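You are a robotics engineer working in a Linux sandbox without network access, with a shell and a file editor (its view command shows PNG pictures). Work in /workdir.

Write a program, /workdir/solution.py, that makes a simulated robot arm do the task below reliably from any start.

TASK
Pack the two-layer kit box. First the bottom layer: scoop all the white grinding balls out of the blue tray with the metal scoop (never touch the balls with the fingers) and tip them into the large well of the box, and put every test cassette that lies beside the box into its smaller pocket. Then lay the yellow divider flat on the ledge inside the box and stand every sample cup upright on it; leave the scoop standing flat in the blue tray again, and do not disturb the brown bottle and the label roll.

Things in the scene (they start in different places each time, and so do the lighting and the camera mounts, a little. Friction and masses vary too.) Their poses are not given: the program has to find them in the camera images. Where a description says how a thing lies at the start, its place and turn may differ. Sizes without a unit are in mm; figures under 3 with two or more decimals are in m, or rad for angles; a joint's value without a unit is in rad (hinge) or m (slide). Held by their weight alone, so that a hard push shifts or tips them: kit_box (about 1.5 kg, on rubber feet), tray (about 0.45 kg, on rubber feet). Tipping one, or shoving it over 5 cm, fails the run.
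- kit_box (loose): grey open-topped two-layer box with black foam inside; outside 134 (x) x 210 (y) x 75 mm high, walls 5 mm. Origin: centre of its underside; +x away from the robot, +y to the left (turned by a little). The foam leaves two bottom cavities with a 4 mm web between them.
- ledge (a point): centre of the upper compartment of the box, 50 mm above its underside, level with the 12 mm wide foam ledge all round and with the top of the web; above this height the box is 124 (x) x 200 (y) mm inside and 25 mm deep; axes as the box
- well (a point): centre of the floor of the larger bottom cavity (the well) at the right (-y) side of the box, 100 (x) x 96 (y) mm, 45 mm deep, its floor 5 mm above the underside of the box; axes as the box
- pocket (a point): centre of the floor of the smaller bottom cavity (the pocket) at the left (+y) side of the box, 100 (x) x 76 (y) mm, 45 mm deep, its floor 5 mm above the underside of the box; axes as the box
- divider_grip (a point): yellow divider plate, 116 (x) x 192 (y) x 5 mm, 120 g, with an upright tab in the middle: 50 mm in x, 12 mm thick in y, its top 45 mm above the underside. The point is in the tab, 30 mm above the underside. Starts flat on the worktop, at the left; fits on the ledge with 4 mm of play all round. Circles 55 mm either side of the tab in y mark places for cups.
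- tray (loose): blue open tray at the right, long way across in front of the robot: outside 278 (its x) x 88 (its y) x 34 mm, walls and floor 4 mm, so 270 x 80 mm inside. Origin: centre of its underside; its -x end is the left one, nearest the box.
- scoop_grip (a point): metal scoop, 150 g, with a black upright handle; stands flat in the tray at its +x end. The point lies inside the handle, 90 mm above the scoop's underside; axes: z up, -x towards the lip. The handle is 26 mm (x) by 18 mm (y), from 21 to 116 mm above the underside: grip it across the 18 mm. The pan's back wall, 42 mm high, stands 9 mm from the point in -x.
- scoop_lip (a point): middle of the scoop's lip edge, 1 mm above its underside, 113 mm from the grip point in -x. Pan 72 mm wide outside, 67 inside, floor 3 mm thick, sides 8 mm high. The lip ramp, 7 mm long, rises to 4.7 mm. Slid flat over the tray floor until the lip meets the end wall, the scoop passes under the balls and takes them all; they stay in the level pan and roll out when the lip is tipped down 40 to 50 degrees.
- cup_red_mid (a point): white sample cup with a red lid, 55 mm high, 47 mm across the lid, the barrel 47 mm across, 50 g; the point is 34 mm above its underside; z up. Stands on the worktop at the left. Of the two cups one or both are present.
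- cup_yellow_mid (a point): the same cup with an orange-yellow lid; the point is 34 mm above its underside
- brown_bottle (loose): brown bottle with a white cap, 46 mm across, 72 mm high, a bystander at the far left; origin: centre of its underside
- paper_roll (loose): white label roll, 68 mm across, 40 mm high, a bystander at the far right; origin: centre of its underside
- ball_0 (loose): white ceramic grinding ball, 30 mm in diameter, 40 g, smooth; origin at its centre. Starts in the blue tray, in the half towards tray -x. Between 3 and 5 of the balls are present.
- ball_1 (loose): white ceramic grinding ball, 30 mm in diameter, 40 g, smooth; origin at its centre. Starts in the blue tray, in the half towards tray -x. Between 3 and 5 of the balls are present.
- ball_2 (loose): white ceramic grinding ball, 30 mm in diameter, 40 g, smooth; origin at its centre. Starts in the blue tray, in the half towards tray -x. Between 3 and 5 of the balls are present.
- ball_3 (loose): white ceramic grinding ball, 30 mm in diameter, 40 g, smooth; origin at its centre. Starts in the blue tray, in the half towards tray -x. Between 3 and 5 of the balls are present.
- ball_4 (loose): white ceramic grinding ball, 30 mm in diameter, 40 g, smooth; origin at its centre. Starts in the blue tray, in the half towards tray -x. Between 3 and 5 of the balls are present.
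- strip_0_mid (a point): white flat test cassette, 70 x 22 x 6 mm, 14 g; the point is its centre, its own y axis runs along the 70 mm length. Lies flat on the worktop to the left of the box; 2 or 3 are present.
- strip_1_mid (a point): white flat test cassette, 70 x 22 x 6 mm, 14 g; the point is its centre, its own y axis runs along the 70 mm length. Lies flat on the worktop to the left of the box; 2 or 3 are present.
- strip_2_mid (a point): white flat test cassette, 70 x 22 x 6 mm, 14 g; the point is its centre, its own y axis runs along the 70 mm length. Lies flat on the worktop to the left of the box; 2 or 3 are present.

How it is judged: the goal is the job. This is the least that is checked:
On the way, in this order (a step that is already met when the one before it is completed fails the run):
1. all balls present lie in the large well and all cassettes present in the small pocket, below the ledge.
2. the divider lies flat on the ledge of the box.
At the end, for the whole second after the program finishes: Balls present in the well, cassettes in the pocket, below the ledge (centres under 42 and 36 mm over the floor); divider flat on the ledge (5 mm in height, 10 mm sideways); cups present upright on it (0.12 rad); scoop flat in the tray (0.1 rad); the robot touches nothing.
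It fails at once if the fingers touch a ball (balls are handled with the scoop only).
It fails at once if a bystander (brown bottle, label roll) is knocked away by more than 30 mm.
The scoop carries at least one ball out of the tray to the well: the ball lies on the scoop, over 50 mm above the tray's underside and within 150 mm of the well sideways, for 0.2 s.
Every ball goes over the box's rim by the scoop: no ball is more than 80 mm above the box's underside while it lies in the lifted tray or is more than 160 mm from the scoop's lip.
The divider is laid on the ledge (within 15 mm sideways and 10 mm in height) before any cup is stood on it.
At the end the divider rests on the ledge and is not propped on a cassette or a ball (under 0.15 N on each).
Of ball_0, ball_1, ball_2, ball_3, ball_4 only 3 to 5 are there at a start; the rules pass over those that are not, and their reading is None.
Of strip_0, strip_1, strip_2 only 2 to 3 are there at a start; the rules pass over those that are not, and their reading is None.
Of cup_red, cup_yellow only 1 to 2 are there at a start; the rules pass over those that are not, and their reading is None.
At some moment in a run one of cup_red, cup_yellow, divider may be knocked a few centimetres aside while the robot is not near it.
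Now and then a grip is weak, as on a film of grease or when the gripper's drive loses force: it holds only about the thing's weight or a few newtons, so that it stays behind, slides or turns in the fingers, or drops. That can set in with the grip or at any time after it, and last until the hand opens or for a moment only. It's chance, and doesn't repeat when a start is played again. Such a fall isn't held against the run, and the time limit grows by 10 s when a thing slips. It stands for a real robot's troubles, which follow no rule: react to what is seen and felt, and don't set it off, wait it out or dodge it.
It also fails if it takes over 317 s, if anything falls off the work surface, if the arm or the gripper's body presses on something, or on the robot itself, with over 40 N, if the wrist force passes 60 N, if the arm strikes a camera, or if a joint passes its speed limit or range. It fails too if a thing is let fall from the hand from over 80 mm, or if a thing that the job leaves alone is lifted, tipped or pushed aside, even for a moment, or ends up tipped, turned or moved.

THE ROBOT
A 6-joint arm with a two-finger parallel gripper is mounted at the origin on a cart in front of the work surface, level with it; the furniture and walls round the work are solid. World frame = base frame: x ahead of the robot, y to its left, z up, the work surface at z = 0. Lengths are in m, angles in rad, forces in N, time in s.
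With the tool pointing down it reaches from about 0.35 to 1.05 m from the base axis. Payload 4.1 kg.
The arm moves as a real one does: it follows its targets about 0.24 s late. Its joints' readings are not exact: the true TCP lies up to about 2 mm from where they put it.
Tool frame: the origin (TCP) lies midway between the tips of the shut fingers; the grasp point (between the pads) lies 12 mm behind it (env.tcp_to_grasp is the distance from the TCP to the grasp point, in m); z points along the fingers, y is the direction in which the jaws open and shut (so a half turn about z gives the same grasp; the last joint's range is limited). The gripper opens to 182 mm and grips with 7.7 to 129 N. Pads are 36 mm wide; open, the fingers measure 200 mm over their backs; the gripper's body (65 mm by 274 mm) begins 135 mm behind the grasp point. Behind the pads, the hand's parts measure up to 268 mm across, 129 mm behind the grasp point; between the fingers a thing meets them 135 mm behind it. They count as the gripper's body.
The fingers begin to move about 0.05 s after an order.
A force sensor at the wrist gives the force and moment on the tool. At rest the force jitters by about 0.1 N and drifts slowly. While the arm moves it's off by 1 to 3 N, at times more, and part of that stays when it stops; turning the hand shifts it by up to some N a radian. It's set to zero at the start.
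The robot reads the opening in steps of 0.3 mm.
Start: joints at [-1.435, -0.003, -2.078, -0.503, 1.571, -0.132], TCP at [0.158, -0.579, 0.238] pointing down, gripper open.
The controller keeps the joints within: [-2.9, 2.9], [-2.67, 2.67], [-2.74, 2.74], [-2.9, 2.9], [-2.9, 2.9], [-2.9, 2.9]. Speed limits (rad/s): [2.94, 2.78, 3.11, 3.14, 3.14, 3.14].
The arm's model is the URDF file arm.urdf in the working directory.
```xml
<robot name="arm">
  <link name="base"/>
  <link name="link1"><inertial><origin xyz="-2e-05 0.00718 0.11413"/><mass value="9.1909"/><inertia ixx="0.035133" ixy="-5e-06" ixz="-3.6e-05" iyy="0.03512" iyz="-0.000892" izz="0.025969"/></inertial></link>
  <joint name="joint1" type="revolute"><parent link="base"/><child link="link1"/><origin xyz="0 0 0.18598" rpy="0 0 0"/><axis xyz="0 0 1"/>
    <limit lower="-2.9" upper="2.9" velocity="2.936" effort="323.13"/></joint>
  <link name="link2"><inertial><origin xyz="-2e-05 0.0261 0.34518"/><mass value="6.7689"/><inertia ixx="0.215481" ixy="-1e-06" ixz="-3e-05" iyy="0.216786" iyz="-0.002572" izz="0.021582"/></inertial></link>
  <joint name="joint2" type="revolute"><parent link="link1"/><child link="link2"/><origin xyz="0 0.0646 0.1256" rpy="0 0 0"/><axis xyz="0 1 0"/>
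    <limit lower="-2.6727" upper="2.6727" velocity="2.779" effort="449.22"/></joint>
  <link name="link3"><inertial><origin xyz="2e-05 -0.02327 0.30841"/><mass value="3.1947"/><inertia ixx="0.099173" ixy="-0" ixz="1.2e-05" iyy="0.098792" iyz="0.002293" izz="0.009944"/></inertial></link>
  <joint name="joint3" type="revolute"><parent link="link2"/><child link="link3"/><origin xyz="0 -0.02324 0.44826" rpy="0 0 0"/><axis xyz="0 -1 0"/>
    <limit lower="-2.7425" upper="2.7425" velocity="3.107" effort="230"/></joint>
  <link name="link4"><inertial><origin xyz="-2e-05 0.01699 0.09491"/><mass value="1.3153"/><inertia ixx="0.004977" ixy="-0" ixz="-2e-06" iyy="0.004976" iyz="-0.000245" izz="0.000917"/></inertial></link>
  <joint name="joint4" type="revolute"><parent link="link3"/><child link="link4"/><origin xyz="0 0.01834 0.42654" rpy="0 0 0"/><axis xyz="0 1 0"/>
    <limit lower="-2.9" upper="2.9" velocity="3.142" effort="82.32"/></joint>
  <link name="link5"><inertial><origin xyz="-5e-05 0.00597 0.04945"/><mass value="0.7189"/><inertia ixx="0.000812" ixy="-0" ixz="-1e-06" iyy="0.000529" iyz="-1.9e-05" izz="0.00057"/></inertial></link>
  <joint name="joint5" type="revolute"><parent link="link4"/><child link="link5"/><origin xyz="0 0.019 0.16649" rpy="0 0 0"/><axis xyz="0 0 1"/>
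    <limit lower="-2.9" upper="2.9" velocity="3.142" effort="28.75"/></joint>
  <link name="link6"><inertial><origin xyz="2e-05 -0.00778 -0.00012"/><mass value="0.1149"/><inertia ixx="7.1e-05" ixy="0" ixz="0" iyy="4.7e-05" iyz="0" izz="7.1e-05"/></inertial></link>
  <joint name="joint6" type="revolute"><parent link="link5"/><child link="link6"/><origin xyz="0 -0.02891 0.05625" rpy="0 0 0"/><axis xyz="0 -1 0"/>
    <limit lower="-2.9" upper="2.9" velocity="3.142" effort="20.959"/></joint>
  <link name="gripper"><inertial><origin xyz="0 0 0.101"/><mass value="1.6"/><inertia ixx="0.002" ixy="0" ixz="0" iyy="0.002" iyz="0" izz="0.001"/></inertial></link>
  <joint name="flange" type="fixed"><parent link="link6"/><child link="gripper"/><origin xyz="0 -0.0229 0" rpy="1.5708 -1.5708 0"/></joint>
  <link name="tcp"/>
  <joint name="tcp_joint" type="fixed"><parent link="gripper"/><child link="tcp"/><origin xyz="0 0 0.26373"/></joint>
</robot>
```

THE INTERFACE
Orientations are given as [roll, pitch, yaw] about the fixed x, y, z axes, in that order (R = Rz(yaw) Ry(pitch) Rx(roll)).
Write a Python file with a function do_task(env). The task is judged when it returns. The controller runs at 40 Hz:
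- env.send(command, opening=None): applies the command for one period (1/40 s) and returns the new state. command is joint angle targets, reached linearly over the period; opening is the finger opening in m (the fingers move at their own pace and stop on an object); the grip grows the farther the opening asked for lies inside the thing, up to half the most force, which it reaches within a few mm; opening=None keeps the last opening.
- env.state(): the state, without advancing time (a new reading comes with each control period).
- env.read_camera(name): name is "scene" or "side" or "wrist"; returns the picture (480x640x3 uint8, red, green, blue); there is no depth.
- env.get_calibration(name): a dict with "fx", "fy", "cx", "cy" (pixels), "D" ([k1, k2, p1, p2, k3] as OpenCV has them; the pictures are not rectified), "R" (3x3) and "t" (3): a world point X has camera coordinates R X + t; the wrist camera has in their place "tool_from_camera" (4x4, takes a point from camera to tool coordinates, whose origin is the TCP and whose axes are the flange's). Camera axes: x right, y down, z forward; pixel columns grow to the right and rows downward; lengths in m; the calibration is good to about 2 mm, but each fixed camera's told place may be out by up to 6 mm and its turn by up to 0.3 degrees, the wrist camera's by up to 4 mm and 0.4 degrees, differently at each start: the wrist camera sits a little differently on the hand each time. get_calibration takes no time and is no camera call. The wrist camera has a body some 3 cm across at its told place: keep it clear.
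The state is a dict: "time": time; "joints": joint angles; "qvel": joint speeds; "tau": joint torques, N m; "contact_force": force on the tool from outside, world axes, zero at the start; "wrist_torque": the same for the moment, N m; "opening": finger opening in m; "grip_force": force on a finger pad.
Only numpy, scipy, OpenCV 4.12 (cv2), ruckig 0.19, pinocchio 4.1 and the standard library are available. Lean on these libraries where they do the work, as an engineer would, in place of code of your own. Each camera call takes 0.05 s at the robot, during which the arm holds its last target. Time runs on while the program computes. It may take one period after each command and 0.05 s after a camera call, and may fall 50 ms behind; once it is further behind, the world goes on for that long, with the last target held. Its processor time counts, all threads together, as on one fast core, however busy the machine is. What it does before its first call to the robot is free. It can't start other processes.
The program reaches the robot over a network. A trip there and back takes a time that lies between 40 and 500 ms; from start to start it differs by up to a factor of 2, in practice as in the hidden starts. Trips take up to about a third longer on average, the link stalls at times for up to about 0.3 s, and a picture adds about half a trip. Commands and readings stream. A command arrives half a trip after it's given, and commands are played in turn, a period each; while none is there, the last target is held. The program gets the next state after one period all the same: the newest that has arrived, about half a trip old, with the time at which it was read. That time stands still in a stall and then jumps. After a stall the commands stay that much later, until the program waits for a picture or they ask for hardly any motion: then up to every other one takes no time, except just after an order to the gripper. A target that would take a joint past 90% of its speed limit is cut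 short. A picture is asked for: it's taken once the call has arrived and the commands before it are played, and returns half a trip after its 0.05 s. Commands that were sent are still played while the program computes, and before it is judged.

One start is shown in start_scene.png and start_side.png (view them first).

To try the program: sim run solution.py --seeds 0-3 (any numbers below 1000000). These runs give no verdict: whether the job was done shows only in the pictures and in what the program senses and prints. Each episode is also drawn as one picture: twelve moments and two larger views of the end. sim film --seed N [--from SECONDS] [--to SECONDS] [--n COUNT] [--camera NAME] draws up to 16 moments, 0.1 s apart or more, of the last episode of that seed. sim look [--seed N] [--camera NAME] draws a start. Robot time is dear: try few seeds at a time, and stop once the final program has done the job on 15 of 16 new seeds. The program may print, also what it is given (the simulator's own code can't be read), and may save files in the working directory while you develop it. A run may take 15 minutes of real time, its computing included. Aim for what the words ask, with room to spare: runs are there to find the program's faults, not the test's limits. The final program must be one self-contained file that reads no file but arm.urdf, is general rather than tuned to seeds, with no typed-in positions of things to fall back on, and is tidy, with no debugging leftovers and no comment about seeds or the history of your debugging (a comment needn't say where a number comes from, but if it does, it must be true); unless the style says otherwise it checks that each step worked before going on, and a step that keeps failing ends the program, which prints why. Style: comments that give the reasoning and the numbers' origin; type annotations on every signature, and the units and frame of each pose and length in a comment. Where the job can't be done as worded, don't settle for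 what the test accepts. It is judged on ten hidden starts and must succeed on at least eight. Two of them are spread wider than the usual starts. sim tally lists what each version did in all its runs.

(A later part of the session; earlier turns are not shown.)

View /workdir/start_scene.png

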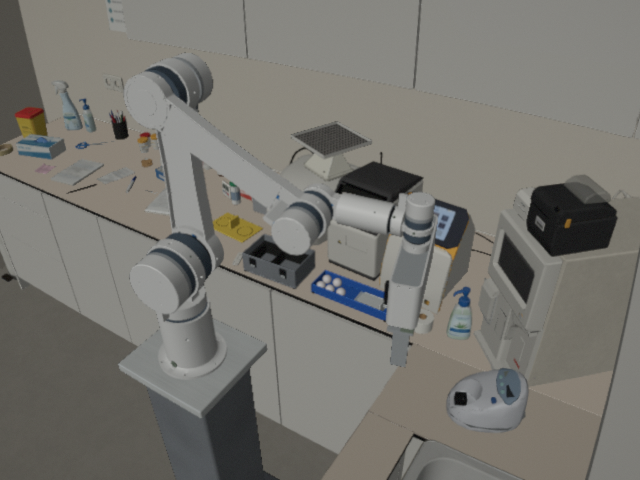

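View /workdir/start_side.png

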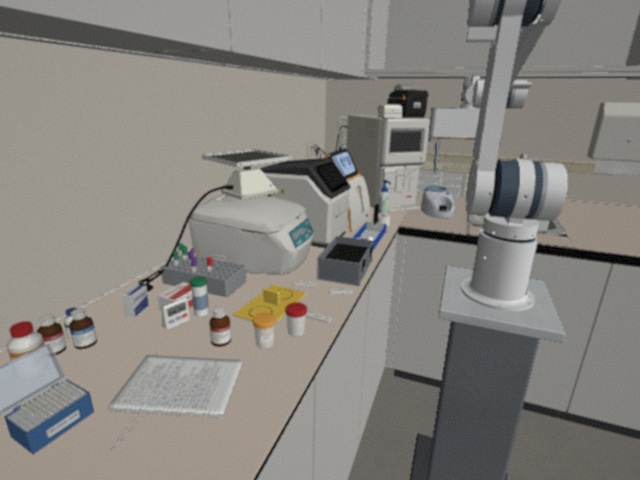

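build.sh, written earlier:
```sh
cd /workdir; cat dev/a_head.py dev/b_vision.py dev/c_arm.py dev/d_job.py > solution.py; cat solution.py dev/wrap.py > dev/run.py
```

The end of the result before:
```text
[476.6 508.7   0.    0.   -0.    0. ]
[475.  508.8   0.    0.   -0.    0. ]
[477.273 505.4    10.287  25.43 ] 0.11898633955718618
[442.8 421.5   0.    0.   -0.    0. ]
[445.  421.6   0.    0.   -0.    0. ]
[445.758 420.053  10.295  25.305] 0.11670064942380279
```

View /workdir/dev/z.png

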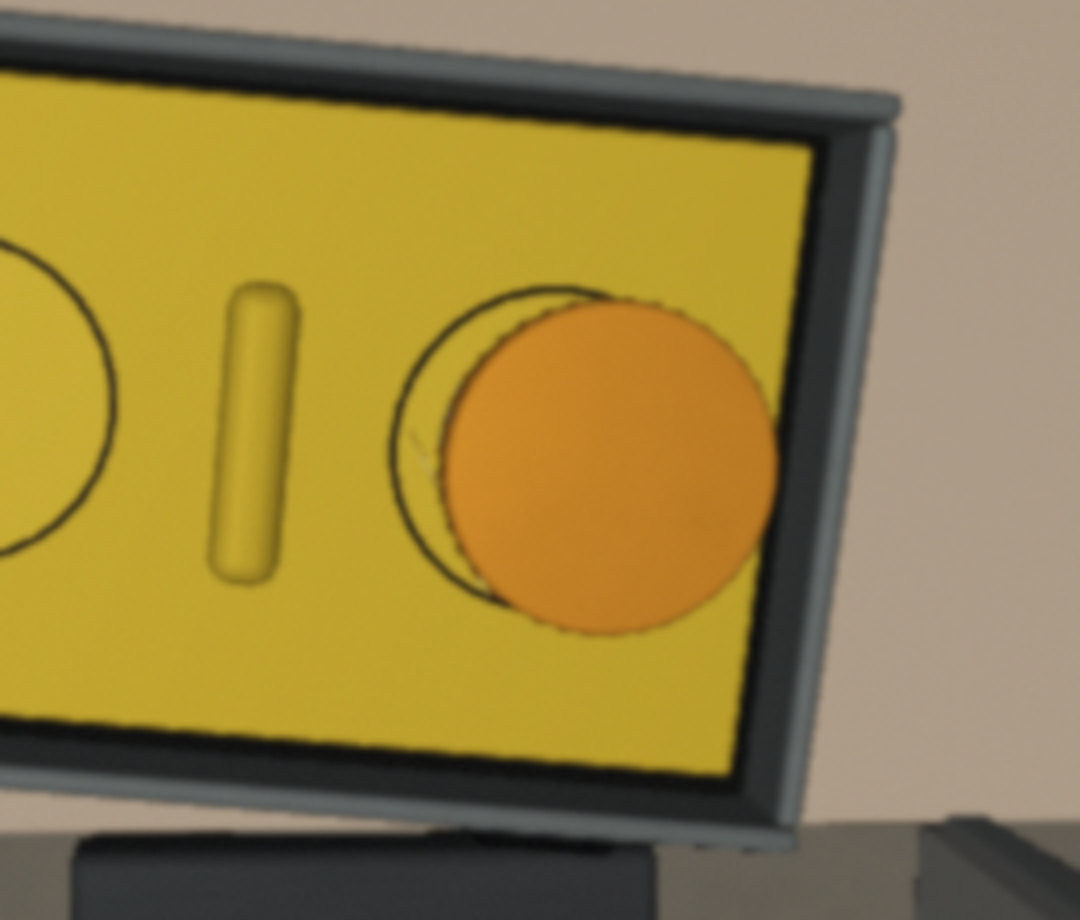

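```bash
cd /workdir; python - <<'E'
import sys;sys.path.insert(0,'dev')
from tri import *
print('rocker',tri(S(413,122),D(205,1110)),tri(S(413,122),D(340,1130)),tri(S(527,195),D(340,1130)),tri(S(527,195),D(515,1100)))
from ed import Ed
e=Ed('a_head.py')
e.r("CUP_RADIUS, CUP_HEIGHT = 0.0235, 0.055","CUP_RADIUS = 0.0235").r("from dataclasses","from collections import deque\nfrom dataclasses")
e.r("# The hand, in m","# Triangulated from wrist pictures: a cup's lid ends higher and wider than the stated 55 x 47 mm.\nLID_RADIUS, LID_TOP = 0.0253, 0.065\n# The hand, in m").w()
e=Ed('b_vision.py')
e.between("# Measured in the pictures: the divider's","def find_box",'''# In the pictures, the divider's and the cassettes' bevelled top faces end about 0.5 mm inside their sizes.
DIVIDER = [Outline.along(rectangle(np.add(DIVIDER_SIZE, -0.001)), (DIVIDER_THICKNESS,) * 2, yellowness)]
CASSETTE = [Outline.along(rectangle(np.add(CASSETTE_SIZE, -0.001)), (CASSETTE_THICKNESS,) * 2, blue_level)]
LID = [Outline.along(circle(LID_RADIUS), (LID_TOP,) * 2, redness)]


''')
e.s=e.s.replace("CUP_HEIGHT","LID_TOP")
e.r('''The front 360 mm of the bench, 330 mm either side of the hand, on the level `z` m."""
        return self.plan(frame(BENCH_EDGE_X + 0.18, self.tool[1, 3], z), (0.36, 0.66), 0.0015)''','''The front 390 mm of the bench, 330 mm either side of the hand, on the level `z` m."""
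        return self.plan(frame(BENCH_EDGE_X + 0.18, self.tool[1, 3], z), (0.42, 0.66), 0.0015)

    def white_level(self) -> float:
        """Red level of the worktop, the brightest large surface in any view."""
        return float(np.percentile(red_level(self.rgb)[self.seen > 0], 90))''')
e.between("def find_balls","def warm_masks",'''def white_things(view: View, plan: Plan) -> Array:
    """Mask of balls and cassettes in a plan of the tray's or the box's floor."""
    level, white = red_level(plan.rgb), view.white_level()
    # They are about as bright as the worktop, less on their shaded sides; the floors have under 3/4 of that.
    floor = np.percentile(level[plan.seen], 40) if plan.seen.any() else white
    return plan.seen & (level > max(floor + 0.35 * (white - floor), 1.12 * floor))


def find_balls(view: View, floor: Array, size: Sequence[float]) -> list[Array]:
    """World centres of the balls on a floor of `size` m round the world pose `floor`."""
    plan = view.plan(floor @ frame(z=BALL_RADIUS), size)
    white = white_things(view, plan)
    core = coverage(white, plan.kernel(circle(0.010)))
    halo = coverage(white, plan.kernel(circle(0.022)) - plan.kernel(circle(0.016)))
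    return [plan.point(*pixel) for pixel in peaks(core - 0.5 * halo, 0.55, 0.020 / plan.scale)]


def ledge_is_clear(view: View, box: Array) -> bool:
    """Whether the ledge shows only black foam, 2 mm in from its edges."""
    plan = view.plan(box @ frame(z=LEDGE_HEIGHT), np.add(BOX_SIZE, -0.014))
    bright = plan.seen & (red_level(plan.rgb) > 0.5 * view.white_level())
    rim = round(0.008 / plan.scale)
    bright[rim:-rim, rim:-rim] = False
    return bright.sum() * plan.scale ** 2 < 40e-6  # a fortieth of a cassette


''')
e.between("def find_divider","def find_cups",'''def find_yellow(view: View) -> Array | None:
    """World (x, y) footprint of as much of the divider as is in sight."""
    plan = view.bench(DIVIDER_THICKNESS)
    return next((plan.hull(contour) for contour in blobs(warm_masks(plan)[0]) if plan.area(contour) > 0.001), None)


def find_divider(view: View) -> Array | None:
    """World pose of the divider: level on the worktop, or else in any pose on or against the box."""
    best, best_agreement = None, 0.6
    for z, freedom in ((0.0, FLAT), (LEDGE_HEIGHT, FREE), (BOX_HEIGHT, FREE), (0.03, FREE), (0.0, FREE)):
        plan = view.bench(z + DIVIDER_THICKNESS)
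        for contour in blobs(warm_masks(plan)[0])[:1]:
            rough = raised(plan.rectangle_around(contour)[0], z)
            pose, agreement = fit(view, DIVIDER, rough, freedom, reaches=(20, 10, 5, 2.5))
            if agreement > best_agreement:
                best, best_agreement = pose, agreement
        if best_agreement > 0.85:
            break
    return best


''')
e.r('''    view.hide(box, prism(rectangle(BOX_SIZE), 0.0, BOX_HEIGHT))
    low = view.bench(DIVIDER_THICKNESS)
    yellow = [low.hull(contour) for contour in blobs(warm_masks(low)[0])[:1] if low.area(contour) > 0.001]
''','''    divider = find_yellow(view)
    view.hide(box, prism(rectangle(BOX_SIZE), 0.0, BOX_HEIGHT))
''').r("yellow[0] if yellow else None","divider").r("plan.kernel(circle(CUP_RADIUS))","plan.kernel(circle(LID_RADIUS))").r("peaks(filled, 0.5,","peaks(filled, 0.45,").r("(0, 1), reaches=(6, 2.5))","(0, 1), reaches=(8, 4, 2.5))")
e.w()

e=Ed('c_arm.py')
e.between("BUMP_FORCE =","\n\nclass Arm",'''BUMP_FORCE = 16.0  # N; twice the force sensor's error, about 4 N, plus the heaviest load, 3.5 N
TOUCH_FORCE = 3.0  # N; in a slow straight move the sensor's error changes by under 1 N
FIRM_GRIP = 45.0  # N; a sound grip reads 64 N
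''')
e.r('''on the thing in hand
''','''on the thing in hand
        self.pressing = False  # whether a contact is known about already
        self.trail = deque([self.target], maxlen=8)  # joint readings of the last 0.2 s, rad
''')
e.between("    def step(","    def wait(",'''    def step(self, joints: Array) -> None:
        """Send one command; fail on an unexpected force, or if the fingers close where their load was."""
        self.target = joints
        self.state = self.env.send(joints, self.order)
        self.trail.append(np.array(self.state["joints"], float))
        force = np.linalg.norm(self.state["contact_force"])
        if force > BUMP_FORCE and not self.pressing:
            self.pressing = True
            self.back_to(self.trail[0])
            self.settle()
            raise StepFailed("the hand bumped into something")
        self.pressing = self.pressing and force > BUMP_FORCE / 2
        if self.held_width is not None and self.state["opening"] < self.held_width - 0.004:
            self.held_width = None
            raise StepFailed("it slipped out of the fingers")

''')
e.between("        unloaded, trail =","    def back_to",'''        for joints in route[1:]:
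            self.step(joints)

''')
e.between("    def touch_down","    def open(",'''    def touch_down(self, lowest: float) -> float | None:
        """Lower the load until it meets something, to a tool height of `lowest` m at most.

        Returns the tool's height at the contact, or None. A contact is felt half a second late, and the
        pads give way at only about 4 N per mm. So the target is kept within 4 mm of the measured tool, and
        within 1.5 mm near the end, which bounds the force however the link stalls.
        """
        self.settle()
        unloaded, start, z = self.wait(0.1)[2], self.tool, self.tool[2, 3]
        for _ in range(round((3.0 + (z - lowest) / 0.002) / PERIOD)):
            measured = self.measured[2, 3]
            if self.state["contact_force"][2] - unloaded > TOUCH_FORCE:
                self.back_to(self.inverse(at_height(start, measured), self.target))
                return measured
            if measured < lowest + 0.0005:
                break
            lead = np.clip(0.7 * (measured - lowest), 0.0015, 0.004)
            z = min(z, max(z - 0.012 * PERIOD, measured - lead, lowest))
            self.step(self.inverse(at_height(start, z), self.target))
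        return None

''')
e.between("    def grip(","    def picture(",'''    def grip(self, width: float) -> None:
        """Close gently on a thing `width` m across; check that it is held, and close again if only weakly."""
        self.settle()
        squeezed = width - 0.008  # full force, and enough travel left to show at once if the thing is lost
        for _ in range(3):
            closed = 0
            for _ in range(round(3.0 / PERIOD)):
                self.order = max(squeezed, self.order - 0.04 * PERIOD)
                self.step(self.target)
                closed += self.state["opening"] < width + 0.002
                if closed * PERIOD > 0.6:
                    break
            opening = self.state["opening"]
            if abs(opening - width) > 0.0035:
                raise StepFailed(f"the fingers closed to {opening * 1000:.0f} mm, not {width * 1000:.0f} mm")
            if self.is_firm():
                self.held_width = opening
                return
            print(f"The grip has only {self.state['grip_force']:.0f} N; gripping again")
            self.release(0.006)
        raise StepFailed("the grip stays weak")

    def is_firm(self) -> bool:
        """Whether the fingers press with their usual force."""
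        return bool(self.state["grip_force"] > FIRM_GRIP)

    def release(self, play: float) -> None:
        """Let go, leaving the fingers `play` m wider than they are."""
        self.open(self.state["opening"] + play)
        self.await_fingers()

''')
e.w()
E
cat > dev/d_job.py <<'E'
# ---------------------------------------------------------------- choosing grips

@dataclass
class Grip:
    """A way to come down on a thing."""

    thing: Array  # world pose of the thing, as it will lie between the closed fingers
    tool: Array  # world pose of the tool when the fingers close
    opening: float  # m, on the way down
    width: float  # m, on the thing
    cost: float = 0.0  # what speaks against it, on the scale of `room`


def room(grip: Grip, obstacles: Sequence[Array]) -> float:
    """1 if the fingers keep 5 mm from the footprints and the body 30 mm from the centrifuge; 0 or less if one hits."""
    reach = (grip.opening + FINGER_THICKNESS) / 2
    fingers = [footprint(grip.tool, rectangle((PAD_WIDTH, FINGER_THICKNESS), 0.0, y)) for y in (-reach, reach)]
    finger_gap = min((gap(finger, shape) for finger in fingers for shape in obstacles), default=1.0)
    body_gap = gap(footprint(grip.tool, rectangle(BODY_SIZE)), CENTRIFUGE)
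    return min(finger_gap / 0.005, body_gap / 0.030, 1.0)


def best_grip(choices: Iterable[tuple[Iterable[Grip], Sequence[Array]]]) -> Grip:
    """Of each thing's (grips, footprints round it), the grip with the most room for its cost."""
    rated = [(room(grip, obstacles), grip) for grips, obstacles in choices for grip in grips]
    possible = [(space - grip.cost, grip) for space, grip in rated if space > 0]
    need(len(possible) > 0, "there is no room for the hand")
    return max(possible, key=lambda pair: pair[0])[1]


def cassette_grips(cassette: Array) -> Iterable[Grip]:
    """Grips across a cassette: off-centre or askew if need be, as closing swings it into line.

    The fingertips stop 2.3 mm up. With the arm's 2 mm error they still clear the worktop, and still
    reach down over the cassette's sides.
    """
    width, length = CASSETTE_SIZE
    for shift, skew, play in product((0, 0.01, -0.01, 0.02, -0.02), (0, 0.2, -0.2, 0.4, -0.4), (0.012, 0.006)):
        yaw = half_turn_towards(heading(cassette) + np.pi / 2 + skew, 0.0)
        tool = hand_down(*transform(cassette, [0, shift, 0.0023]), yaw)
        opening = width / np.cos(skew) + PAD_WIDTH * abs(np.tan(skew)) + play
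        cost = 8 * abs(shift) + 0.5 * abs(skew) + 40 * (0.012 - play)
        yield Grip(frame(*tool[:2, 3], 0.0, yaw), tool, opening, width, cost)
    for shift in (0, 0.012, -0.012):  # end to end, for one that lies close along a wall or a neighbour
        yaw = half_turn_towards(heading(cassette), 0.0)
        tool = hand_down(*transform(cassette, [shift, 0, 0.0023]), yaw)
        along = half_turn_towards(yaw + np.pi / 2, 0.0)
        yield Grip(frame(*cassette[:3, 3], along), tool, length + 0.010, length, 0.6 + 8 * abs(shift))


def cup_grips(cup: Array) -> Iterable[Grip]:
    """Grips all round a cup, with the fingertips 22 mm up: just over the box's rim when it is set down."""
    for yaw, play in product(np.radians(np.arange(-90, 90, 15)), (0.018, 0.010)):
        cost = 0.05 * abs(yaw) + 30 * (0.018 - play)
        turned = frame(*cup[:3, 3], yaw)
        yield Grip(turned, turned @ hand_down(0, 0, 0.022), 2 * CUP_RADIUS + play, 2 * CUP_RADIUS, cost)


def divider_grips(divider: Array) -> Iterable[Grip]:
    """Grips on the tab, 20 mm up: across it, or end to end where the hand's body would meet the centrifuge."""
    for turn, width, cost in ((0.0, TAB_SIZE[1], 0.0), (np.pi / 2, TAB_SIZE[0], 0.1)):
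        yaw = half_turn_towards(heading(divider) + turn, 0.0) - heading(divider)
        yield Grip(divider, divider @ hand_down(0, 0, 0.020, yaw), width + 0.024, width, cost)


# ---------------------------------------------------------------- the job

TRIES = 4
CLEAR_Z = 0.115  # m; fingertips at this height pass over the box, the bottle and the cups on the worktop
HIGH_Z = 0.16  # m; and at this one over the scoop's handle and the cups on the divider
CARRY_Z = BOX_HEIGHT + 0.020  # m; underside of a load on its way to the box
DIVIDER_TOP = LEDGE_HEIGHT + DIVIDER_THICKNESS  # m, when it lies on the ledge
END_WALL_X = TRAY_WALL - TRAY_SIZE[0] / 2  # m, tray frame; the wall that the balls are scooped against
POUR_Y = -0.058  # m, box frame; with the lip 30 mm into the well the balls land mid-well
POUR_ANGLE, HOLD_ANGLE = np.radians(45), np.radians(-7)  # lip down; lip up keeps the balls against the back
LIP_RISE = (HEEL_X - LIP_X) * np.sin(-HOLD_ANGLE)  # m, of the lip over the pan's heel when held so


def scoop_pose(parent: Array, x: float, z: float, angle: float = 0.0) -> Array:
    """World pose of the scoop with its lip at (x, 0, z) m in the frame `parent`, tipped down by `angle` rad."""
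    return parent @ frame(x, 0, z, pitch=-angle) @ frame(-LIP_X)


class Job:
    """The steps of the task, and what is known about the scene between them."""

    def __init__(self, env: Any) -> None:
        self.arm = Arm(env)
        self.box = self.tray = np.eye(4)  # world poses, set by `survey`
        self.hold = np.eye(4)  # pose of the load in the tool frame
        self.divider_seen: Array | None = None  # world (x, y) footprint in the last view of the worktop
        self.stack_z = BOX_FLOOR  # m; nothing in the pocket reaches above this
        self.ball_count = self.cup_count = 0  # the most that were seen at once

    def run(self) -> None:
        """Do the whole task."""
        self.repeat("finding the box and the tray", self.survey)
        self.repeat("scooping the balls", self.pack_balls)
        self.repeat("packing the cassettes", self.pack_cassettes)
        self.repeat("laying the divider", self.lay_divider)
        self.repeat("standing the cups", self.stand_cups)

    def repeat(self, name: str, step: Callable[[], None]) -> None:
        """Run a step until it works. Every step starts by looking, so it carries on from what it finds."""
        for _ in range(TRIES):
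            try:
                step()
                print(f"{self.arm.state['time']:5.1f} s  {name}: done")
                return
            except StepFailed as failure:
                print(f"{self.arm.state['time']:5.1f} s  {name}: {failure}")
                self.get_clear()
        raise StepFailed(f"{name} failed {TRIES} times")

    # -- handling

    def get_clear(self) -> None:
        """Put down whatever is still in the hand, where it is, and rise above the scene."""
        arm = self.arm
        if arm.held_width is not None:
            arm.held_width = None
            arm.touch_down(arm.tool[2, 3] - (arm.tool @ self.hold)[2, 3])
        arm.release(0.008 if arm.state["grip_force"] > 0.5 else 0.0)
        arm.rise(HIGH_Z)

    def carry(self, pose: Array, speed: float = FAST) -> None:
        """Move the load in a straight line to a world pose, at up to `speed` m/s."""
        self.arm.move(pose @ np.linalg.inv(self.hold), speed)

    def take(self, grip: Grip, model: Sequence[Outline] | None = None) -> None:
        """Come down on a thing and grip it. With its `model`, first check from close by that it has not moved."""
        arm = self.arm
        arm.open(grip.opening)
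        arm.move(at_height(grip.tool, max(CLEAR_Z, grip.tool[2, 3] + 0.06)))
        arm.settle()
        arm.await_fingers()
        if model is not None:
            pose, agreement = fit(arm.picture(), model, grip.thing, (0, 1), reaches=(8, 4, 2.5))
            need(agreement > 0.5 and distance(pose, grip.thing) < 0.004, "it is no longer where it was seen")
        arm.move(raised(grip.tool, 0.008), CAREFUL)
        arm.move(grip.tool, SLOW)
        arm.grip(grip.width)
        self.hold = relative(grip.tool, grip.thing)

    def measure_hold(self, model: Sequence[Outline], freedom: Sequence[int]) -> float:
        """See afresh how the load sits in the hand; returns how far it has shifted there, in m."""
        view, before = self.arm.picture(), self.hold
        pose, agreement = fit(view, model, view.tool @ self.hold, freedom, reaches=(16, 6, 2.5))
        if agreement > 0.6:
            self.hold = relative(view.tool, pose)
        return distance(self.hold, before)

    def check_lifted(self, model: Sequence[Outline], slack: float) -> None:
        """Check, while a fall would still be short, that the load has come along to within `slack` m."""
        hold = self.hold
        slid = self.measure_hold(model, UPRIGHT)
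        if slid < slack:
            self.hold = hold
        need(slid < slack and self.arm.is_firm(), "the grip is too weak to carry it")

    def set_down(self, pose: Array, margin: float) -> None:
        """Lower the load onto a world pose, by feel for the last `margin` m in case it has slid down."""
        self.arm.settle()
        self.carry(raised(pose, margin), CAREFUL)
        self.arm.touch_down((pose @ np.linalg.inv(self.hold))[2, 3])

    # -- looking

    def survey(self) -> None:
        """Find the box and the tray, and calibrate the camera's seat on them."""
        arm = self.arm
        arm.move(hand_down(BENCH_EDGE_X + 0.055, -0.09, 0.33))  # sees 0.7 m of the bench's front strip
        wide = arm.picture()
        box, tray = need(find_box(wide), "no box in sight"), need(find_tray(wide), "no tray in sight")
        box_views = [arm.look_at(box[:3, 3], z, yaw) for z, yaw in ((0.22, np.pi / 2), (0.14, 0.0), (0.22, -np.pi / 2))]
        tray_view = arm.look_at(tray[:3, 3], 0.20)
        self.box, self.tray = refine_seat(arm.lens, [(BOX, box, [wide, *box_views]), (TRAY, tray, [wide, tray_view])])
        need(all(fit(view, BOX, self.box, reaches=(2.5,))[1] > 0.7 for view in box_views), "the views disagree")

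    def look_at_scoop(self) -> tuple[Array, int]:
        """The scoop's world pose in the tray, and the number of balls ahead of its lip."""
        view = self.arm.look_at(self.tray[:3, 3], 0.20)
        self.tray = need(find_tray(view), "the tray is not in sight")
        scoop = need(find_scoop(view, self.tray), "the scoop is not standing flat in the tray")
        lip = self.lip_x(scoop)
        floor = self.tray @ frame((END_WALL_X + lip) / 2, 0, TRAY_WALL)
        return scoop, len(find_balls(view, floor, (max(lip - END_WALL_X, 0.01), TRAY_SIZE[1] - 2 * TRAY_WALL)))

    def look_into_box(self) -> View:
        """A view straight down into the open box, whose pose is updated from it."""
        view = self.arm.look_at(self.box[:3, 3], HIGH_Z)
        pose, agreement = fit(view, BOX, self.box)
        if agreement > 0.5:
            self.box = pose
        return view

    def look_at_worktop(self) -> Worktop:
        """What lies on the half metre of bench to the left of the box."""
        self.arm.open(FULL_OPENING)
        self.arm.move(hand_down(BENCH_EDGE_X + 0.075, self.box[1, 3] + 0.32, 0.32))
        worktop = find_worktop(self.arm.picture(), self.box)
        self.cup_count = max(self.cup_count, len(worktop.cups))
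        self.divider_seen = worktop.divider
        return worktop

    def look_at_divider(self) -> Array:
        """The divider's world pose, from a view that is aimed at it."""
        if self.divider_seen is None:
            self.look_at_worktop()
        for _ in range(3):  # the first aim is off if only a part was in sight, or if it has been knocked since
            seen = need(self.divider_seen, "no divider in sight")
            aim = (seen.min(0) + seen.max(0)) / 2
            view = self.arm.look_at(aim, 0.22)
            divider, self.divider_seen = find_divider(view), find_yellow(view)
            if divider is not None and np.linalg.norm(divider[:2, 3] - aim) < 0.04:
                return divider
        raise StepFailed("the divider's outline is not clear")

    def cups_on_divider(self) -> list[Array]:
        """World poses of the upright cups that have room to stand flat between the tab and the box's walls."""
        cups = find_cups(self.arm.look_at(self.box[:3, 3], 0.20), DIVIDER_TOP)
        limit = np.array(DIVIDER_SIZE) / 2 + 0.004 - CUP_RADIUS + 0.002  # play to the walls, and the fit's error
        return [cup for cup in cups if np.all(np.abs(relative(self.box, cup)[:2, 3]) < limit)]

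    # -- balls

    def lip_x(self, scoop: Array) -> float:
        """Place of the lip along the tray, in m in the tray's frame, for a world pose of the scoop."""
        return float(transform(relative(self.tray, scoop), [LIP_X, 0, 0])[0])

    def pack_balls(self) -> None:
        """Scoop the balls into the well, put the scoop back, and count the balls."""
        scoop, in_tray = self.look_at_scoop()
        self.ball_count = max(self.ball_count, in_tray)
        need(self.ball_count > 0, "no balls in sight")
        self.grip_scoop(scoop)
        try:
            self.fill_scoop()
            self.pour()
        finally:  # after a mishap too, the tray is the one place where the scoop can be gripped again
            if self.arm.held_width is not None:
                self.return_scoop()
        in_tray = self.look_at_scoop()[1]
        packed = len(find_balls(self.look_into_box(), self.box @ frame(0, WELL_Y, BOX_FLOOR), WELL_SIZE))
        need(in_tray == 0 and packed >= self.ball_count, f"{packed} of {self.ball_count} balls are in the well")

    def grip_scoop(self, scoop: Array) -> None:
        """Grip the handle of the scoop (world pose) across its 26 mm side.

        Across the 18 mm side the hand's body would point at the analysers behind the tray and reach up to
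        65 mm into them. This way it lies along the tray. The pads cover the stated grip point, and sit 6 mm
        towards the robot for more room.
        """
        self.take(Grip(scoop, scoop @ hand_down(0, -0.006, 0.075, np.pi / 2), HANDLE_SIZE[0] + 0.024, HANDLE_SIZE[0]))
        self.measure_hold(PAN, FLAT)

    def fill_scoop(self) -> None:
        """Slide the scoop to the end wall and lift it out with the balls."""
        arm, to_tool = self.arm, np.linalg.inv(self.hold)
        glide = TRAY_WALL + 0.0008  # barely off the floor, so that the tray is not dragged along
        start = self.lip_x(arm.tool @ self.hold)
        length = start - END_WALL_X - 0.001

        # Joints that reverse stick at first and would press the scoop into the floor. So it starts 5 mm up
        # and sinks over the first third of the way, where the balls only roll ahead of it.
        def slid(share: float) -> Array:
            return scoop_pose(self.tray, start - share * length, glide + 0.005 * max(0.0, 1 - 3 * share)) @ to_tool

        arm.move(raised(arm.tool, 0.006), SLOW / 2)
        arm.move(slid(0.0), SLOW / 2)
        arm.follow(slid, max(length, 0.05) / SLOW, 1.2)
        for _ in range(TRIES):  # pushing the balls up the ramp may shove the tray on a little
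            view = arm.picture()
            self.tray = fit(view, TRAY, self.tray)[0]
            if self.lip_x(view.tool @ self.hold) < END_WALL_X + 0.004:
                break
            self.carry(scoop_pose(self.tray, END_WALL_X, glide), SLOW / 2)
        self.carry(scoop_pose(self.tray, END_WALL_X + 0.012, glide + 0.012), SLOW)
        self.check_lifted(PAN, 0.003)
        self.carry(scoop_pose(self.tray, END_WALL_X + 0.020, CARRY_Z + LIP_RISE, HOLD_ANGLE), CAREFUL)
        need(arm.is_firm(), "the grip is too weak to carry it")

    def pour(self) -> None:
        """Carry the scoop over the box and tip it, keeping the lip as low as the box's rim allows."""
        arm = self.arm
        box = self.box @ frame(yaw=-np.pi / 2)  # axes as the scoop's, so its x is the box's -y
        rim = BOX_SIZE[1] / 2 + POUR_Y  # m, from the lip back to the outside of the 5 mm wall
        clearance = 0.006  # m

        def tipped(share: float) -> Array:
            angle = HOLD_ANGLE + share * (POUR_ANGLE - HOLD_ANGLE)
            # The underside stays over both edges of the rim, and the lip over a ball that rides on the others.
            z = BOX_HEIGHT + clearance - min(rim * np.tan(angle), (rim - 0.005) * np.tan(angle))
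            return scoop_pose(box, -POUR_Y, max(z, LEDGE_HEIGHT + 0.008), angle) @ np.linalg.inv(self.hold)

        self.carry(scoop_pose(box, -POUR_Y, CARRY_Z + LIP_RISE, HOLD_ANGLE), 2 * CAREFUL)
        touched = arm.touch_down(tipped(0.0)[2, 3])
        if touched is not None:  # the scoop has slid down in the fingers, which is along the tool's +z
            self.hold = raised(self.hold, touched - tipped(0.0)[2, 3] + clearance)
            arm.move(tipped(0.0), SLOW)
        arm.follow(tipped, 4.0, 1.0)
        arm.wait(1.0)
        self.carry(scoop_pose(box, -POUR_Y, CARRY_Z + 0.010, POUR_ANGLE), CAREFUL)
        self.carry(scoop_pose(box, -POUR_Y, CARRY_Z + 0.010), 2 * CAREFUL)

    def return_scoop(self) -> None:
        """Stand the scoop in the tray: straight down if it has not left it, otherwise in its +x half."""
        scoop = self.arm.tool @ self.hold
        lip = self.lip_x(scoop)
        if scoop[2, 3] > TRAY_HEIGHT:
            lip = -0.015  # leaves the handle 24 mm from the end wall
            self.carry(at_height(scoop, max(scoop[2, 3], CARRY_Z)), CAREFUL)
            self.carry(scoop_pose(self.tray, lip, CARRY_Z + 0.010))
            self.carry(scoop_pose(self.tray, lip, TRAY_HEIGHT + 0.040), CAREFUL)
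            self.measure_hold(PAN, UPRIGHT)
        self.set_down(scoop_pose(self.tray, lip, TRAY_WALL), min(scoop[2, 3], TRAY_HEIGHT + 0.010) - TRAY_WALL)
        self.arm.release(0.020)
        self.arm.rise(HIGH_Z)

    # -- cassettes

    def pack_cassettes(self) -> None:
        """Move cassettes into the pocket until none is left, then check the pocket and the ledge."""
        while (worktop := self.look_at_worktop()).cassettes:
            need(self.stack_z < LEDGE_HEIGHT, "cassettes keep turning up on the worktop")
            self.pack_cassette(best_grip((cassette_grips(one), worktop.obstacles(one)) for one in worktop.cassettes))
        view = self.look_into_box()
        pocket = view.plan(self.box @ frame(0, POCKET_Y, BOX_FLOOR), POCKET_SIZE)
        white_area = white_things(view, pocket).sum() * pocket.scale ** 2
        need(white_area > 0.5 * np.prod(CASSETTE_SIZE), "no cassette shows in the pocket")
        need(ledge_is_clear(view, self.box), "something lies on the ledge")

    def pack_cassette(self, grip: Grip) -> None:
        """Stack a cassette mid-pocket, lengthwise along the box's x, where the fingers have most room."""
        self.take(grip)
        # It is let go 1.5 mm up: the fingertips are as low as it is, and too stiff to be set down by feel.
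        # Held end to end it is let go at the ledge's height, so that the hand's body clears the centrifuge.
        z = self.stack_z + 0.0015 if grip.width == CASSETTE_SIZE[0] else LEDGE_HEIGHT + 0.005
        self.stack_z += CASSETTE_THICKNESS  # counted now, as it may also fall in on the way
        self.arm.rise(CARRY_Z + 0.005)
        self.carry(self.box @ frame(0, POCKET_Y, CARRY_Z))
        self.arm.settle()
        self.carry(self.box @ frame(0, POCKET_Y, z + 0.012), CAREFUL)
        self.carry(self.box @ frame(0, POCKET_Y, z), SLOW / 2)
        self.arm.settle()
        self.arm.release(0.008)
        self.arm.rise(CLEAR_Z)

    # -- divider

    def is_on_ledge(self, divider: Array) -> bool:
        """Whether a world pose of the divider is flat on the ledge, within its 4 mm of play."""
        pose = relative(self.box @ frame(z=LEDGE_HEIGHT), divider)
        return bool(np.all(np.abs(pose[:3, 3]) < [0.007, 0.007, 0.004]) and slant(pose) < 0.035)

    def lay_divider(self) -> None:
        """Lay the divider on the ledge and check that it lies flat there."""
        divider = self.look_at_divider()
        if self.is_on_ledge(divider):
            return
        self.lift_divider(divider)
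        ledge = self.box @ frame(z=LEDGE_HEIGHT)
        self.carry(at_height(ledge, CARRY_Z + 0.005))
        self.measure_hold(DIVIDER, FLAT + UPRIGHT)
        self.carry(at_height(ledge, CARRY_Z), SLOW)
        self.set_down(ledge, BOX_HEIGHT - LEDGE_HEIGHT + 0.006)
        self.arm.release(0.020)
        self.arm.rise(HIGH_Z)
        divider = need(find_divider(self.arm.look_at(self.box[:3, 3], 0.20)), "the divider's outline is not clear")
        need(self.is_on_ledge(divider), "the divider is not flat on the ledge")

    def lift_divider(self, divider: Array) -> None:
        """Lift the divider (world pose), and turn it to match the box in front of the instruments."""
        need(slant(divider) < 0.5, "the divider leans too steeply to be gripped")  # the hand's body would hit the box
        self.take(best_grip([(divider_grips(divider), [])]), DIVIDER)
        self.divider_seen = None
        self.arm.move(raised(self.arm.tool, 0.012), SLOW)
        self.measure_hold(DIVIDER, FLAT)
        self.check_lifted(DIVIDER, 0.005)
        plate = prism(rectangle(DIVIDER_SIZE), 0.0, DIVIDER_THICKNESS)
        corners = transform(self.arm.tool @ self.hold, plate)
        # The centrifuge bulges out over its foot, so a divider that lies close to it is lifted away from it.
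        sidestep = np.clip(0.005 - gap(corners[:4, :2], CENTRIFUGE), 0.0, 0.03)
        self.arm.move(frame(0, sidestep, max(0.0, CARRY_Z - corners[:, 2].min())) @ self.arm.tool, 2 * CAREFUL)
        self.carry(frame(self.box[0, 3], divider[1, 3] + sidestep, CARRY_Z + 0.005, heading(self.box)))

    # -- cups

    def stand_cups(self) -> None:
        """Stand each cup on a free circle of the divider, checking after each that it is upright there."""
        standing = self.cups_on_divider()
        while len(standing) < self.cup_count:
            worktop = self.look_at_worktop()
            need(len(worktop.cups) > 0, "a cup stands neither on the worktop nor on the divider")
            self.stand_cup(best_grip((cup_grips(cup), worktop.obstacles(cup)) for cup in worktop.cups), standing)
            before, standing = len(standing), self.cups_on_divider()
            need(len(standing) > before, "the cup is not upright on the divider")
        need(self.cup_count > 0, "no cup was seen")

    def stand_cup(self, grip: Grip, standing: Sequence[Array]) -> None:
        """Move a cup to the far circle or, if one of the `standing` cups (world poses) is there, the near one."""
        places = [self.box @ frame(0, y, DIVIDER_TOP) for y in (-CUP_PLACE_Y, CUP_PLACE_Y)]
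        free = [place for place in places if all(distance(place, cup) > 0.07 for cup in standing)]
        place = need(next(iter(free), None), "no circle of the divider is free")
        passes_a_cup = any(cup[1, 3] > place[1, 3] for cup in standing)
        z = 0.015 + (DIVIDER_TOP + LID_TOP if passes_a_cup else LEDGE_HEIGHT + TAB_HEIGHT)
        self.take(grip, LID)
        self.arm.move(raised(self.arm.tool, 0.015), SLOW)
        self.check_lifted(LID, 0.007)  # only the lid's front is in sight, so 1 mm sideways reads as 4 mm down
        self.carry(at_height(grip.thing, z), 2 * CAREFUL)
        self.carry(at_height(place, z))
        self.set_down(place, 0.025)
        self.arm.release(0.010)
        self.arm.rise(HIGH_Z)


def do_task(env: Any) -> None:
    """Pack the kit box; if a step keeps failing, say why and stop."""
    cv2.setNumThreads(1)  # all threads' processor time counts, so more of them only add overhead
    try:
        Job(env).run()
    except StepFailed as failure:
        print(f"Stopped: {failure}")
E
python - <<'E'
import sys;sys.path.insert(0,'/workdir/dev')
from ed import Ed
Ed('a_head.py').r('''says why."""
''','''says why."""


def need(thing: Any, complaint: str) -> Any:
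    """Pass on `thing`, unless it is None or false: then the step fails with the complaint."""
    if thing is None or (isinstance(thing, (bool, np.bool_)) and not thing):
        raise StepFailed(complaint)
    return thing
''').r('''def half_turn_towards''','''def distance(first: Array, second: Array) -> float:
    """Distance in m between the origins of two poses."""
    return float(np.linalg.norm(first[:3, 3] - second[:3, 3]))


def half_turn_towards''').w()
Ed('b_vision.py').r("FREE = (0","UPRIGHT = (2,)  # of one that can only slide up or down\nFREE = (0").w()
e=Ed('wrap.py')
e.between("_trace(Job,'check_hold'","_trace(Job,'survey'","""_trace(Job,'measure_hold',lambda s,a,r,h:_P(relative(h,s.hold)))
_trace(Job,'take',lambda s,a,r,h:(_P(a[0].tool),round(a[0].opening*1e3),round(float(a[0].cost),2),round(s.arm.held_width*1e3,1)))
_trace(Job,'is_on_ledge',lambda s,a,r,h:_P(relative(s.box,a[0])))
_trace(Job,'cups_on_divider',lambda s,a,r,h:[_P(relative(s.box,c))[:2] for c in r])
_trace(Job,'look_at_scoop',lambda s,a,r,h:(_P(relative(s.tray,r[0])),r[1]))
""").between("_trace(Arm,'grip'","def do_task","").r("r and round(float(r)*1e3,1)","r and round(float(r-a[0])*1e3,1)").w()
E
sh dev/build.sh; sim run dev/run.py --seeds 5
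```

```text
rocker (array([0.841, 0.2  , 0.332]), np.float64(0.050830589479751775)) (array([0.761, 0.148, 0.34 ]), np.float64(0.014324925982430254)) (array([0.813, 0.038, 0.292]), np.float64(0.04538720449048192)) (array([ 0.68 , -0.04 ,  0.339]), np.float64(0.009977605066455782))
seed 5: ran (183.78 s, 2.42 s of it while the program computed)
  peaks (forces smoothed over 0.04 s; joint_speed as a share of its limit): {'wrist_N': 3.32, 'joint_speed': 0.61}
  printed:
    tag 460470
        survey 14.8 ([456.3, 52.4, 0.0, 0.0, 0.0, -2.3], [462.0, -275.2, 0.0, 0.0, 0.0, -93.5], [-1.9, 1.1, 0.7, -0.2, 0.2, 0.0])
     14.8 s  finding the box and the tray: done
        look_at_scoop 16.6 ([106.3, 1.4, 4.0, 0.0, 0.0, -0.7], 3)
        take 22.4 ([450.9, -381.1, 79.0, -180.0, 0.0, -4.2], 50, 0.0, 25.7)
        measure_hold 22.7 [-0.7, 0.2, -0.0, 0.0, 0.0, 0.4]
        measure_hold 32.0 [-0.0, -0.0, -0.7, 0.0, -0.0, 0.0]
        touch_down 39.0 None
        measure_hold 50.7 [-0.0, -0.0, -1.2, 0.0, 0.0, 0.0]
        touch_down 57.7 None
        look_at_scoop 62.0 ([97.9, -0.3, 4.0, 0.0, 0.0, -0.6], 0)
     65.4 s  scooping the balls: done
        take 75.0 ([429.9, 273.8, 2.3, 180.0, -0.0, 0.1], 34, 0.0, 21.2)
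        take 93.8 ([463.9, 341.9, 2.3, 180.0, -0.0, 46.5], 34, 0.0, 21.2)
    The grip has only 24 N; gripping again
        take 114.0 ([437.7, 213.2, 2.3, -180.0, 0.0, -4.4], 34, 0.0, 21.2)
    128.6 s  packing the cassettes: done
        is_on_ledge 131.1 [135.1, 238.0, 0.0, 0.0, 0.0, -2.3]
        take 138.2 ([600.8, 284.8, 20.0, 180.0, -0.0, 85.4], 74, 0.1, 49.5)
        measure_hold 140.6 [-0.5, -0.6, 0.0, 0.0, -0.0, 0.0]
        measure_hold 140.9 [0.0, -0.0, -0.6, -0.0, -0.0, 0.0]
        measure_hold 145.4 [-0.0, 0.2, -0.1, 0.0, 0.0, -0.1]
        touch_down 151.8 None
        is_on_ledge 156.8 [0.9, -0.1, 51.0, -0.1, 0.8, 0.0]
    156.8 s  laying the divider: done
        cups_on_divider 157.3 []
        take 166.9 ([495.9, 494.3, 22.0, 180.0, -0.0, 0.0], 65, 0.0, 46.0)
        measure_hold 169.2 [0.0, -0.0, -0.0, 0.0, 0.0, -0.0]
        touch_down 178.2 None
        cups_on_divider 182.4 [[1.5, -53.7]]
    182.4 s  standing the cups: done
seed 5 drawn, picture: /workdir/pics/film_13_5.png
1 run
```

View /workdir/pics/film_13_5.png

```bash
cd /workdir; sim run dev/run.py --seeds 8 | grep -v measure_hold;  sim run dev/run.py --seeds 26 ;  sim run dev/run.py --seeds 33
```

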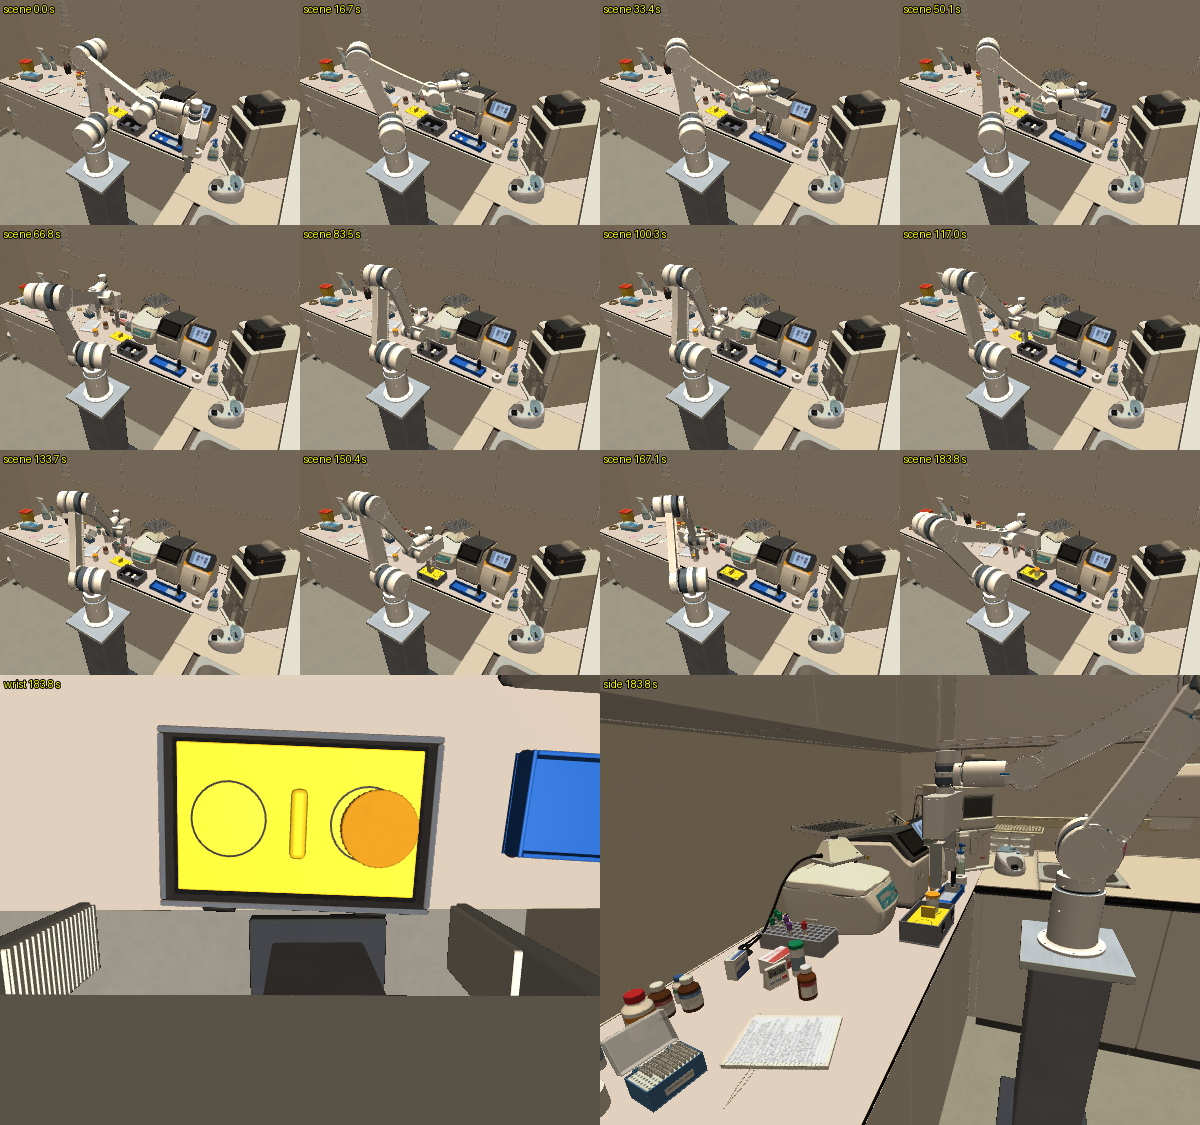

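```text
seed 8: ran (162.74 s, 1.77 s of it while the program computed)
  peaks (forces smoothed over 0.04 s; joint_speed as a share of its limit): {'wrist_N': 3.79, 'joint_speed': 0.64}
  printed:
    tag 560359
        survey 14.1 ([470.3, 32.6, 0.0, 0.0, -0.0, 3.5], [462.5, -267.1, 0.0, 0.0, 0.0, -90.8], [0.8, -3.1, 2.0, -0.1, 0.0, -0.0])
     14.1 s  finding the box and the tray: done
        look_at_scoop 16.5 ([107.0, -0.7, 4.0, 0.0, 0.0, -0.6], 4)
        take 22.2 ([454.2, -374.0, 79.0, -180.0, 0.0, -1.4], 50, 0.0, 25.7)
        touch_down 38.0 None
        touch_down 56.1 None
        look_at_scoop 60.5 ([97.8, 0.3, 4.0, -0.0, -0.0, 0.1], 0)
     63.0 s  scooping the balls: done
    The grip has only 1 N; gripping again
        take 73.6 ([401.7, 220.1, 2.3, -180.0, 0.0, -82.5], 34, 0.0, 21.2)
        take 93.6 ([500.3, 228.4, 2.3, -180.0, 0.0, -74.5], 42, 0.18, 21.2)
    108.8 s  packing the cassettes: done
        is_on_ledge 111.9 [139.3, 419.2, 0.0, 0.0, 0.0, -19.3]
        take 118.3 ([583.6, 459.6, 20.0, -180.0, 0.0, -15.8], 36, 0.0, 11.7)
        touch_down 132.3 None
        is_on_ledge 136.4 [-0.6, -0.1, 50.6, -0.1, 0.9, -0.0]
    136.4 s  laying the divider: done
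        cups_on_divider 136.7 []
    The grip has only 2 N; gripping again
        take 147.3 ([416.2, 320.5, 22.0, 180.0, -0.0, 0.0], 65, 0.0, 46.0)
        touch_down 157.3 None
        cups_on_divider 161.4 [[1.1, -54.0]]
    161.4 s  standing the cups: done
seed 8 drawn, picture: /workdir/pics/film_14_8.png
1 run
seed 26: ran (187.17 s, 2.26 s of it while the program computed)
  peaks (forces smoothed over 0.04 s; joint_speed as a share of its limit): {'wrist_N': 3.66, 'joint_speed': 0.6}
  printed:
    tag 338577
        survey 14.6 ([478.4, 31.0, 0.0, 0.0, -0.0, 2.6], [461.3, -297.5, 0.0, 0.0, 0.0, -92.5], [-0.6, -5.0, 1.8, -0.0, 0.4, -0.0])
     14.6 s  finding the box and the tray: done
        look_at_scoop 15.8 ([112.4, -1.8, 4.0, 0.0, 0.0, -0.4], 4)
        take 21.4 ([448.6, -409.4, 79.0, -180.0, 0.0, -2.9], 50, 0.0, 25.7)
        measure_hold 21.8 [-0.6, -0.1, 0.0, 0.0, 0.0, -0.2]
        measure_hold 31.5 [0.0, 0.0, -0.4, 0.0, -0.0, 0.0]
        touch_down 38.4 None
        measure_hold 50.8 [-0.0, 0.0, -0.8, 0.0, 0.0, 0.0]
        touch_down 58.0 None
        look_at_scoop 62.5 ([98.0, -0.1, 4.0, -0.0, -0.0, 0.1], 0)
     65.8 s  scooping the balls: done
        take 75.7 ([426.8, 199.8, 2.3, 180.0, -0.0, 89.5], 34, 0.0, 21.2)
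        take 95.7 ([527.2, 182.9, 2.3, 180.0, -0.0, 1.9], 34, 0.0, 21.2)
        take 114.6 ([415.9, 430.1, 2.3, 180.0, -0.0, 56.0], 34, 0.0, 21.2)
    130.7 s  packing the cassettes: done
        is_on_ledge 133.2 [72.8, 279.6, 0.0, 0.0, -0.0, 71.0]
        take 140.2 ([538.3, 313.7, 20.0, 180.0, -0.0, 73.7], 36, 0.0, 11.7)
        measure_hold 142.7 [0.0, 0.7, -0.0, 0.0, 0.0, -0.2]
        measure_hold 143.0 [-0.0, -0.0, -1.0, 0.0, 0.0, 0.0]
        measure_hold 148.5 [0.1, -0.2, -1.0, 0.0, 0.0, -0.0]
        touch_down 154.8 None
        is_on_ledge 159.7 [-0.6, 0.1, 50.8, 0.2, 0.9, 0.0]
    159.7 s  laying the divider: done
        cups_on_divider 160.8 []
        take 170.2 ([499.6, 412.8, 22.0, 180.0, -0.0, 0.0], 65, 0.0, 46.0)
        measure_hold 172.3 [0.0, -0.0, -0.0, 0.0, 0.0, -0.0]
        touch_down 181.5 None
        cups_on_divider 185.8 [[1.5, -54.4]]
    185.8 s  standing the cups: done
seed 26 drawn, picture: /workdir/pics/film_15_26.png
1 run
seed 33: ran (160.23 s, 1.76 s of it while the program computed)
  peaks (forces smoothed over 0.04 s; joint_speed as a share of its limit): {'wrist_N': 3.91, 'joint_speed': 0.65}
  printed:
    tag 304438
        survey 14.4 ([459.8, -87.1, 0.0, 0.0, 0.0, -2.7], [435.7, -310.3, 0.0, 0.0, 0.0, -89.6], [-1.0, 1.3, 3.9, -0.2, 0.3, -0.0])
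     14.4 s  finding the box and the tray: done
        look_at_scoop 17.0 ([107.6, -0.9, 4.0, 0.0, 0.0, -0.9], 4)
        take 22.8 ([430.2, -492.9, 79.0, -180.0, 0.0, -0.5], 50, 0.0, 25.7)
        measure_hold 23.1 [0.2, -0.4, -0.0, 0.0, 0.0, -0.6]
        measure_hold 32.9 [-0.0, 0.0, -0.4, 0.0, 0.0, 0.0]
        touch_down 39.5 None
        measure_hold 51.1 [-0.0, 0.0, -1.0, 0.0, 0.0, 0.0]
        touch_down 57.5 None
        look_at_scoop 61.8 ([97.9, -0.0, 4.0, -0.0, -0.0, 0.3], 0)
     65.1 s  scooping the balls: done
        take 74.5 ([418.1, 260.2, 2.3, -180.0, 0.0, -40.6], 34, 0.0, 21.2)
        take 93.4 ([436.1, 322.2, 2.3, -180.0, 0.0, -17.8], 34, 0.0, 21.2)
        take 112.8 ([510.1, 402.3, 2.3, -180.0, 0.0, -77.6], 34, 0.0, 21.2)
    128.5 s  packing the cassettes: done
        is_on_ledge 131.2 [61.8, 309.3, 0.0, 0.0, 0.0, -28.6]
        take 137.6 ([536.2, 218.9, 20.0, -180.0, 0.0, -31.3], 36, 0.0, 11.7)
        measure_hold 139.9 [1.3, 1.2, -0.0, 0.0, 0.0, -0.2]
        measure_hold 140.2 [0.0, -0.0, -4.9, -0.0, 0.0, 0.0]
        measure_hold 144.8 [0.0, -0.9, -3.1, 0.0, 0.0, -0.0]
        touch_down 152.8 None
        is_on_ledge 157.2 [-0.2, 0.4, 48.5, 0.2, 0.6, 0.1]
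    157.2 s  laying the divider: done
        cups_on_divider 157.6 []
    157.6 s  standing the cups: no cup was seen
        cups_on_divider 157.9 []
    157.9 s  standing the cups: no cup was seen
        cups_on_divider 158.3 []
    158.3 s  standing the cups: no cup was seen
        cups_on_divider 158.7 []
    158.7 s  standing the cups: no cup was seen
    Stopped: standing the cups failed 4 times
seed 33 drawn, picture: /workdir/pics/film_16_33.png
1 run
```

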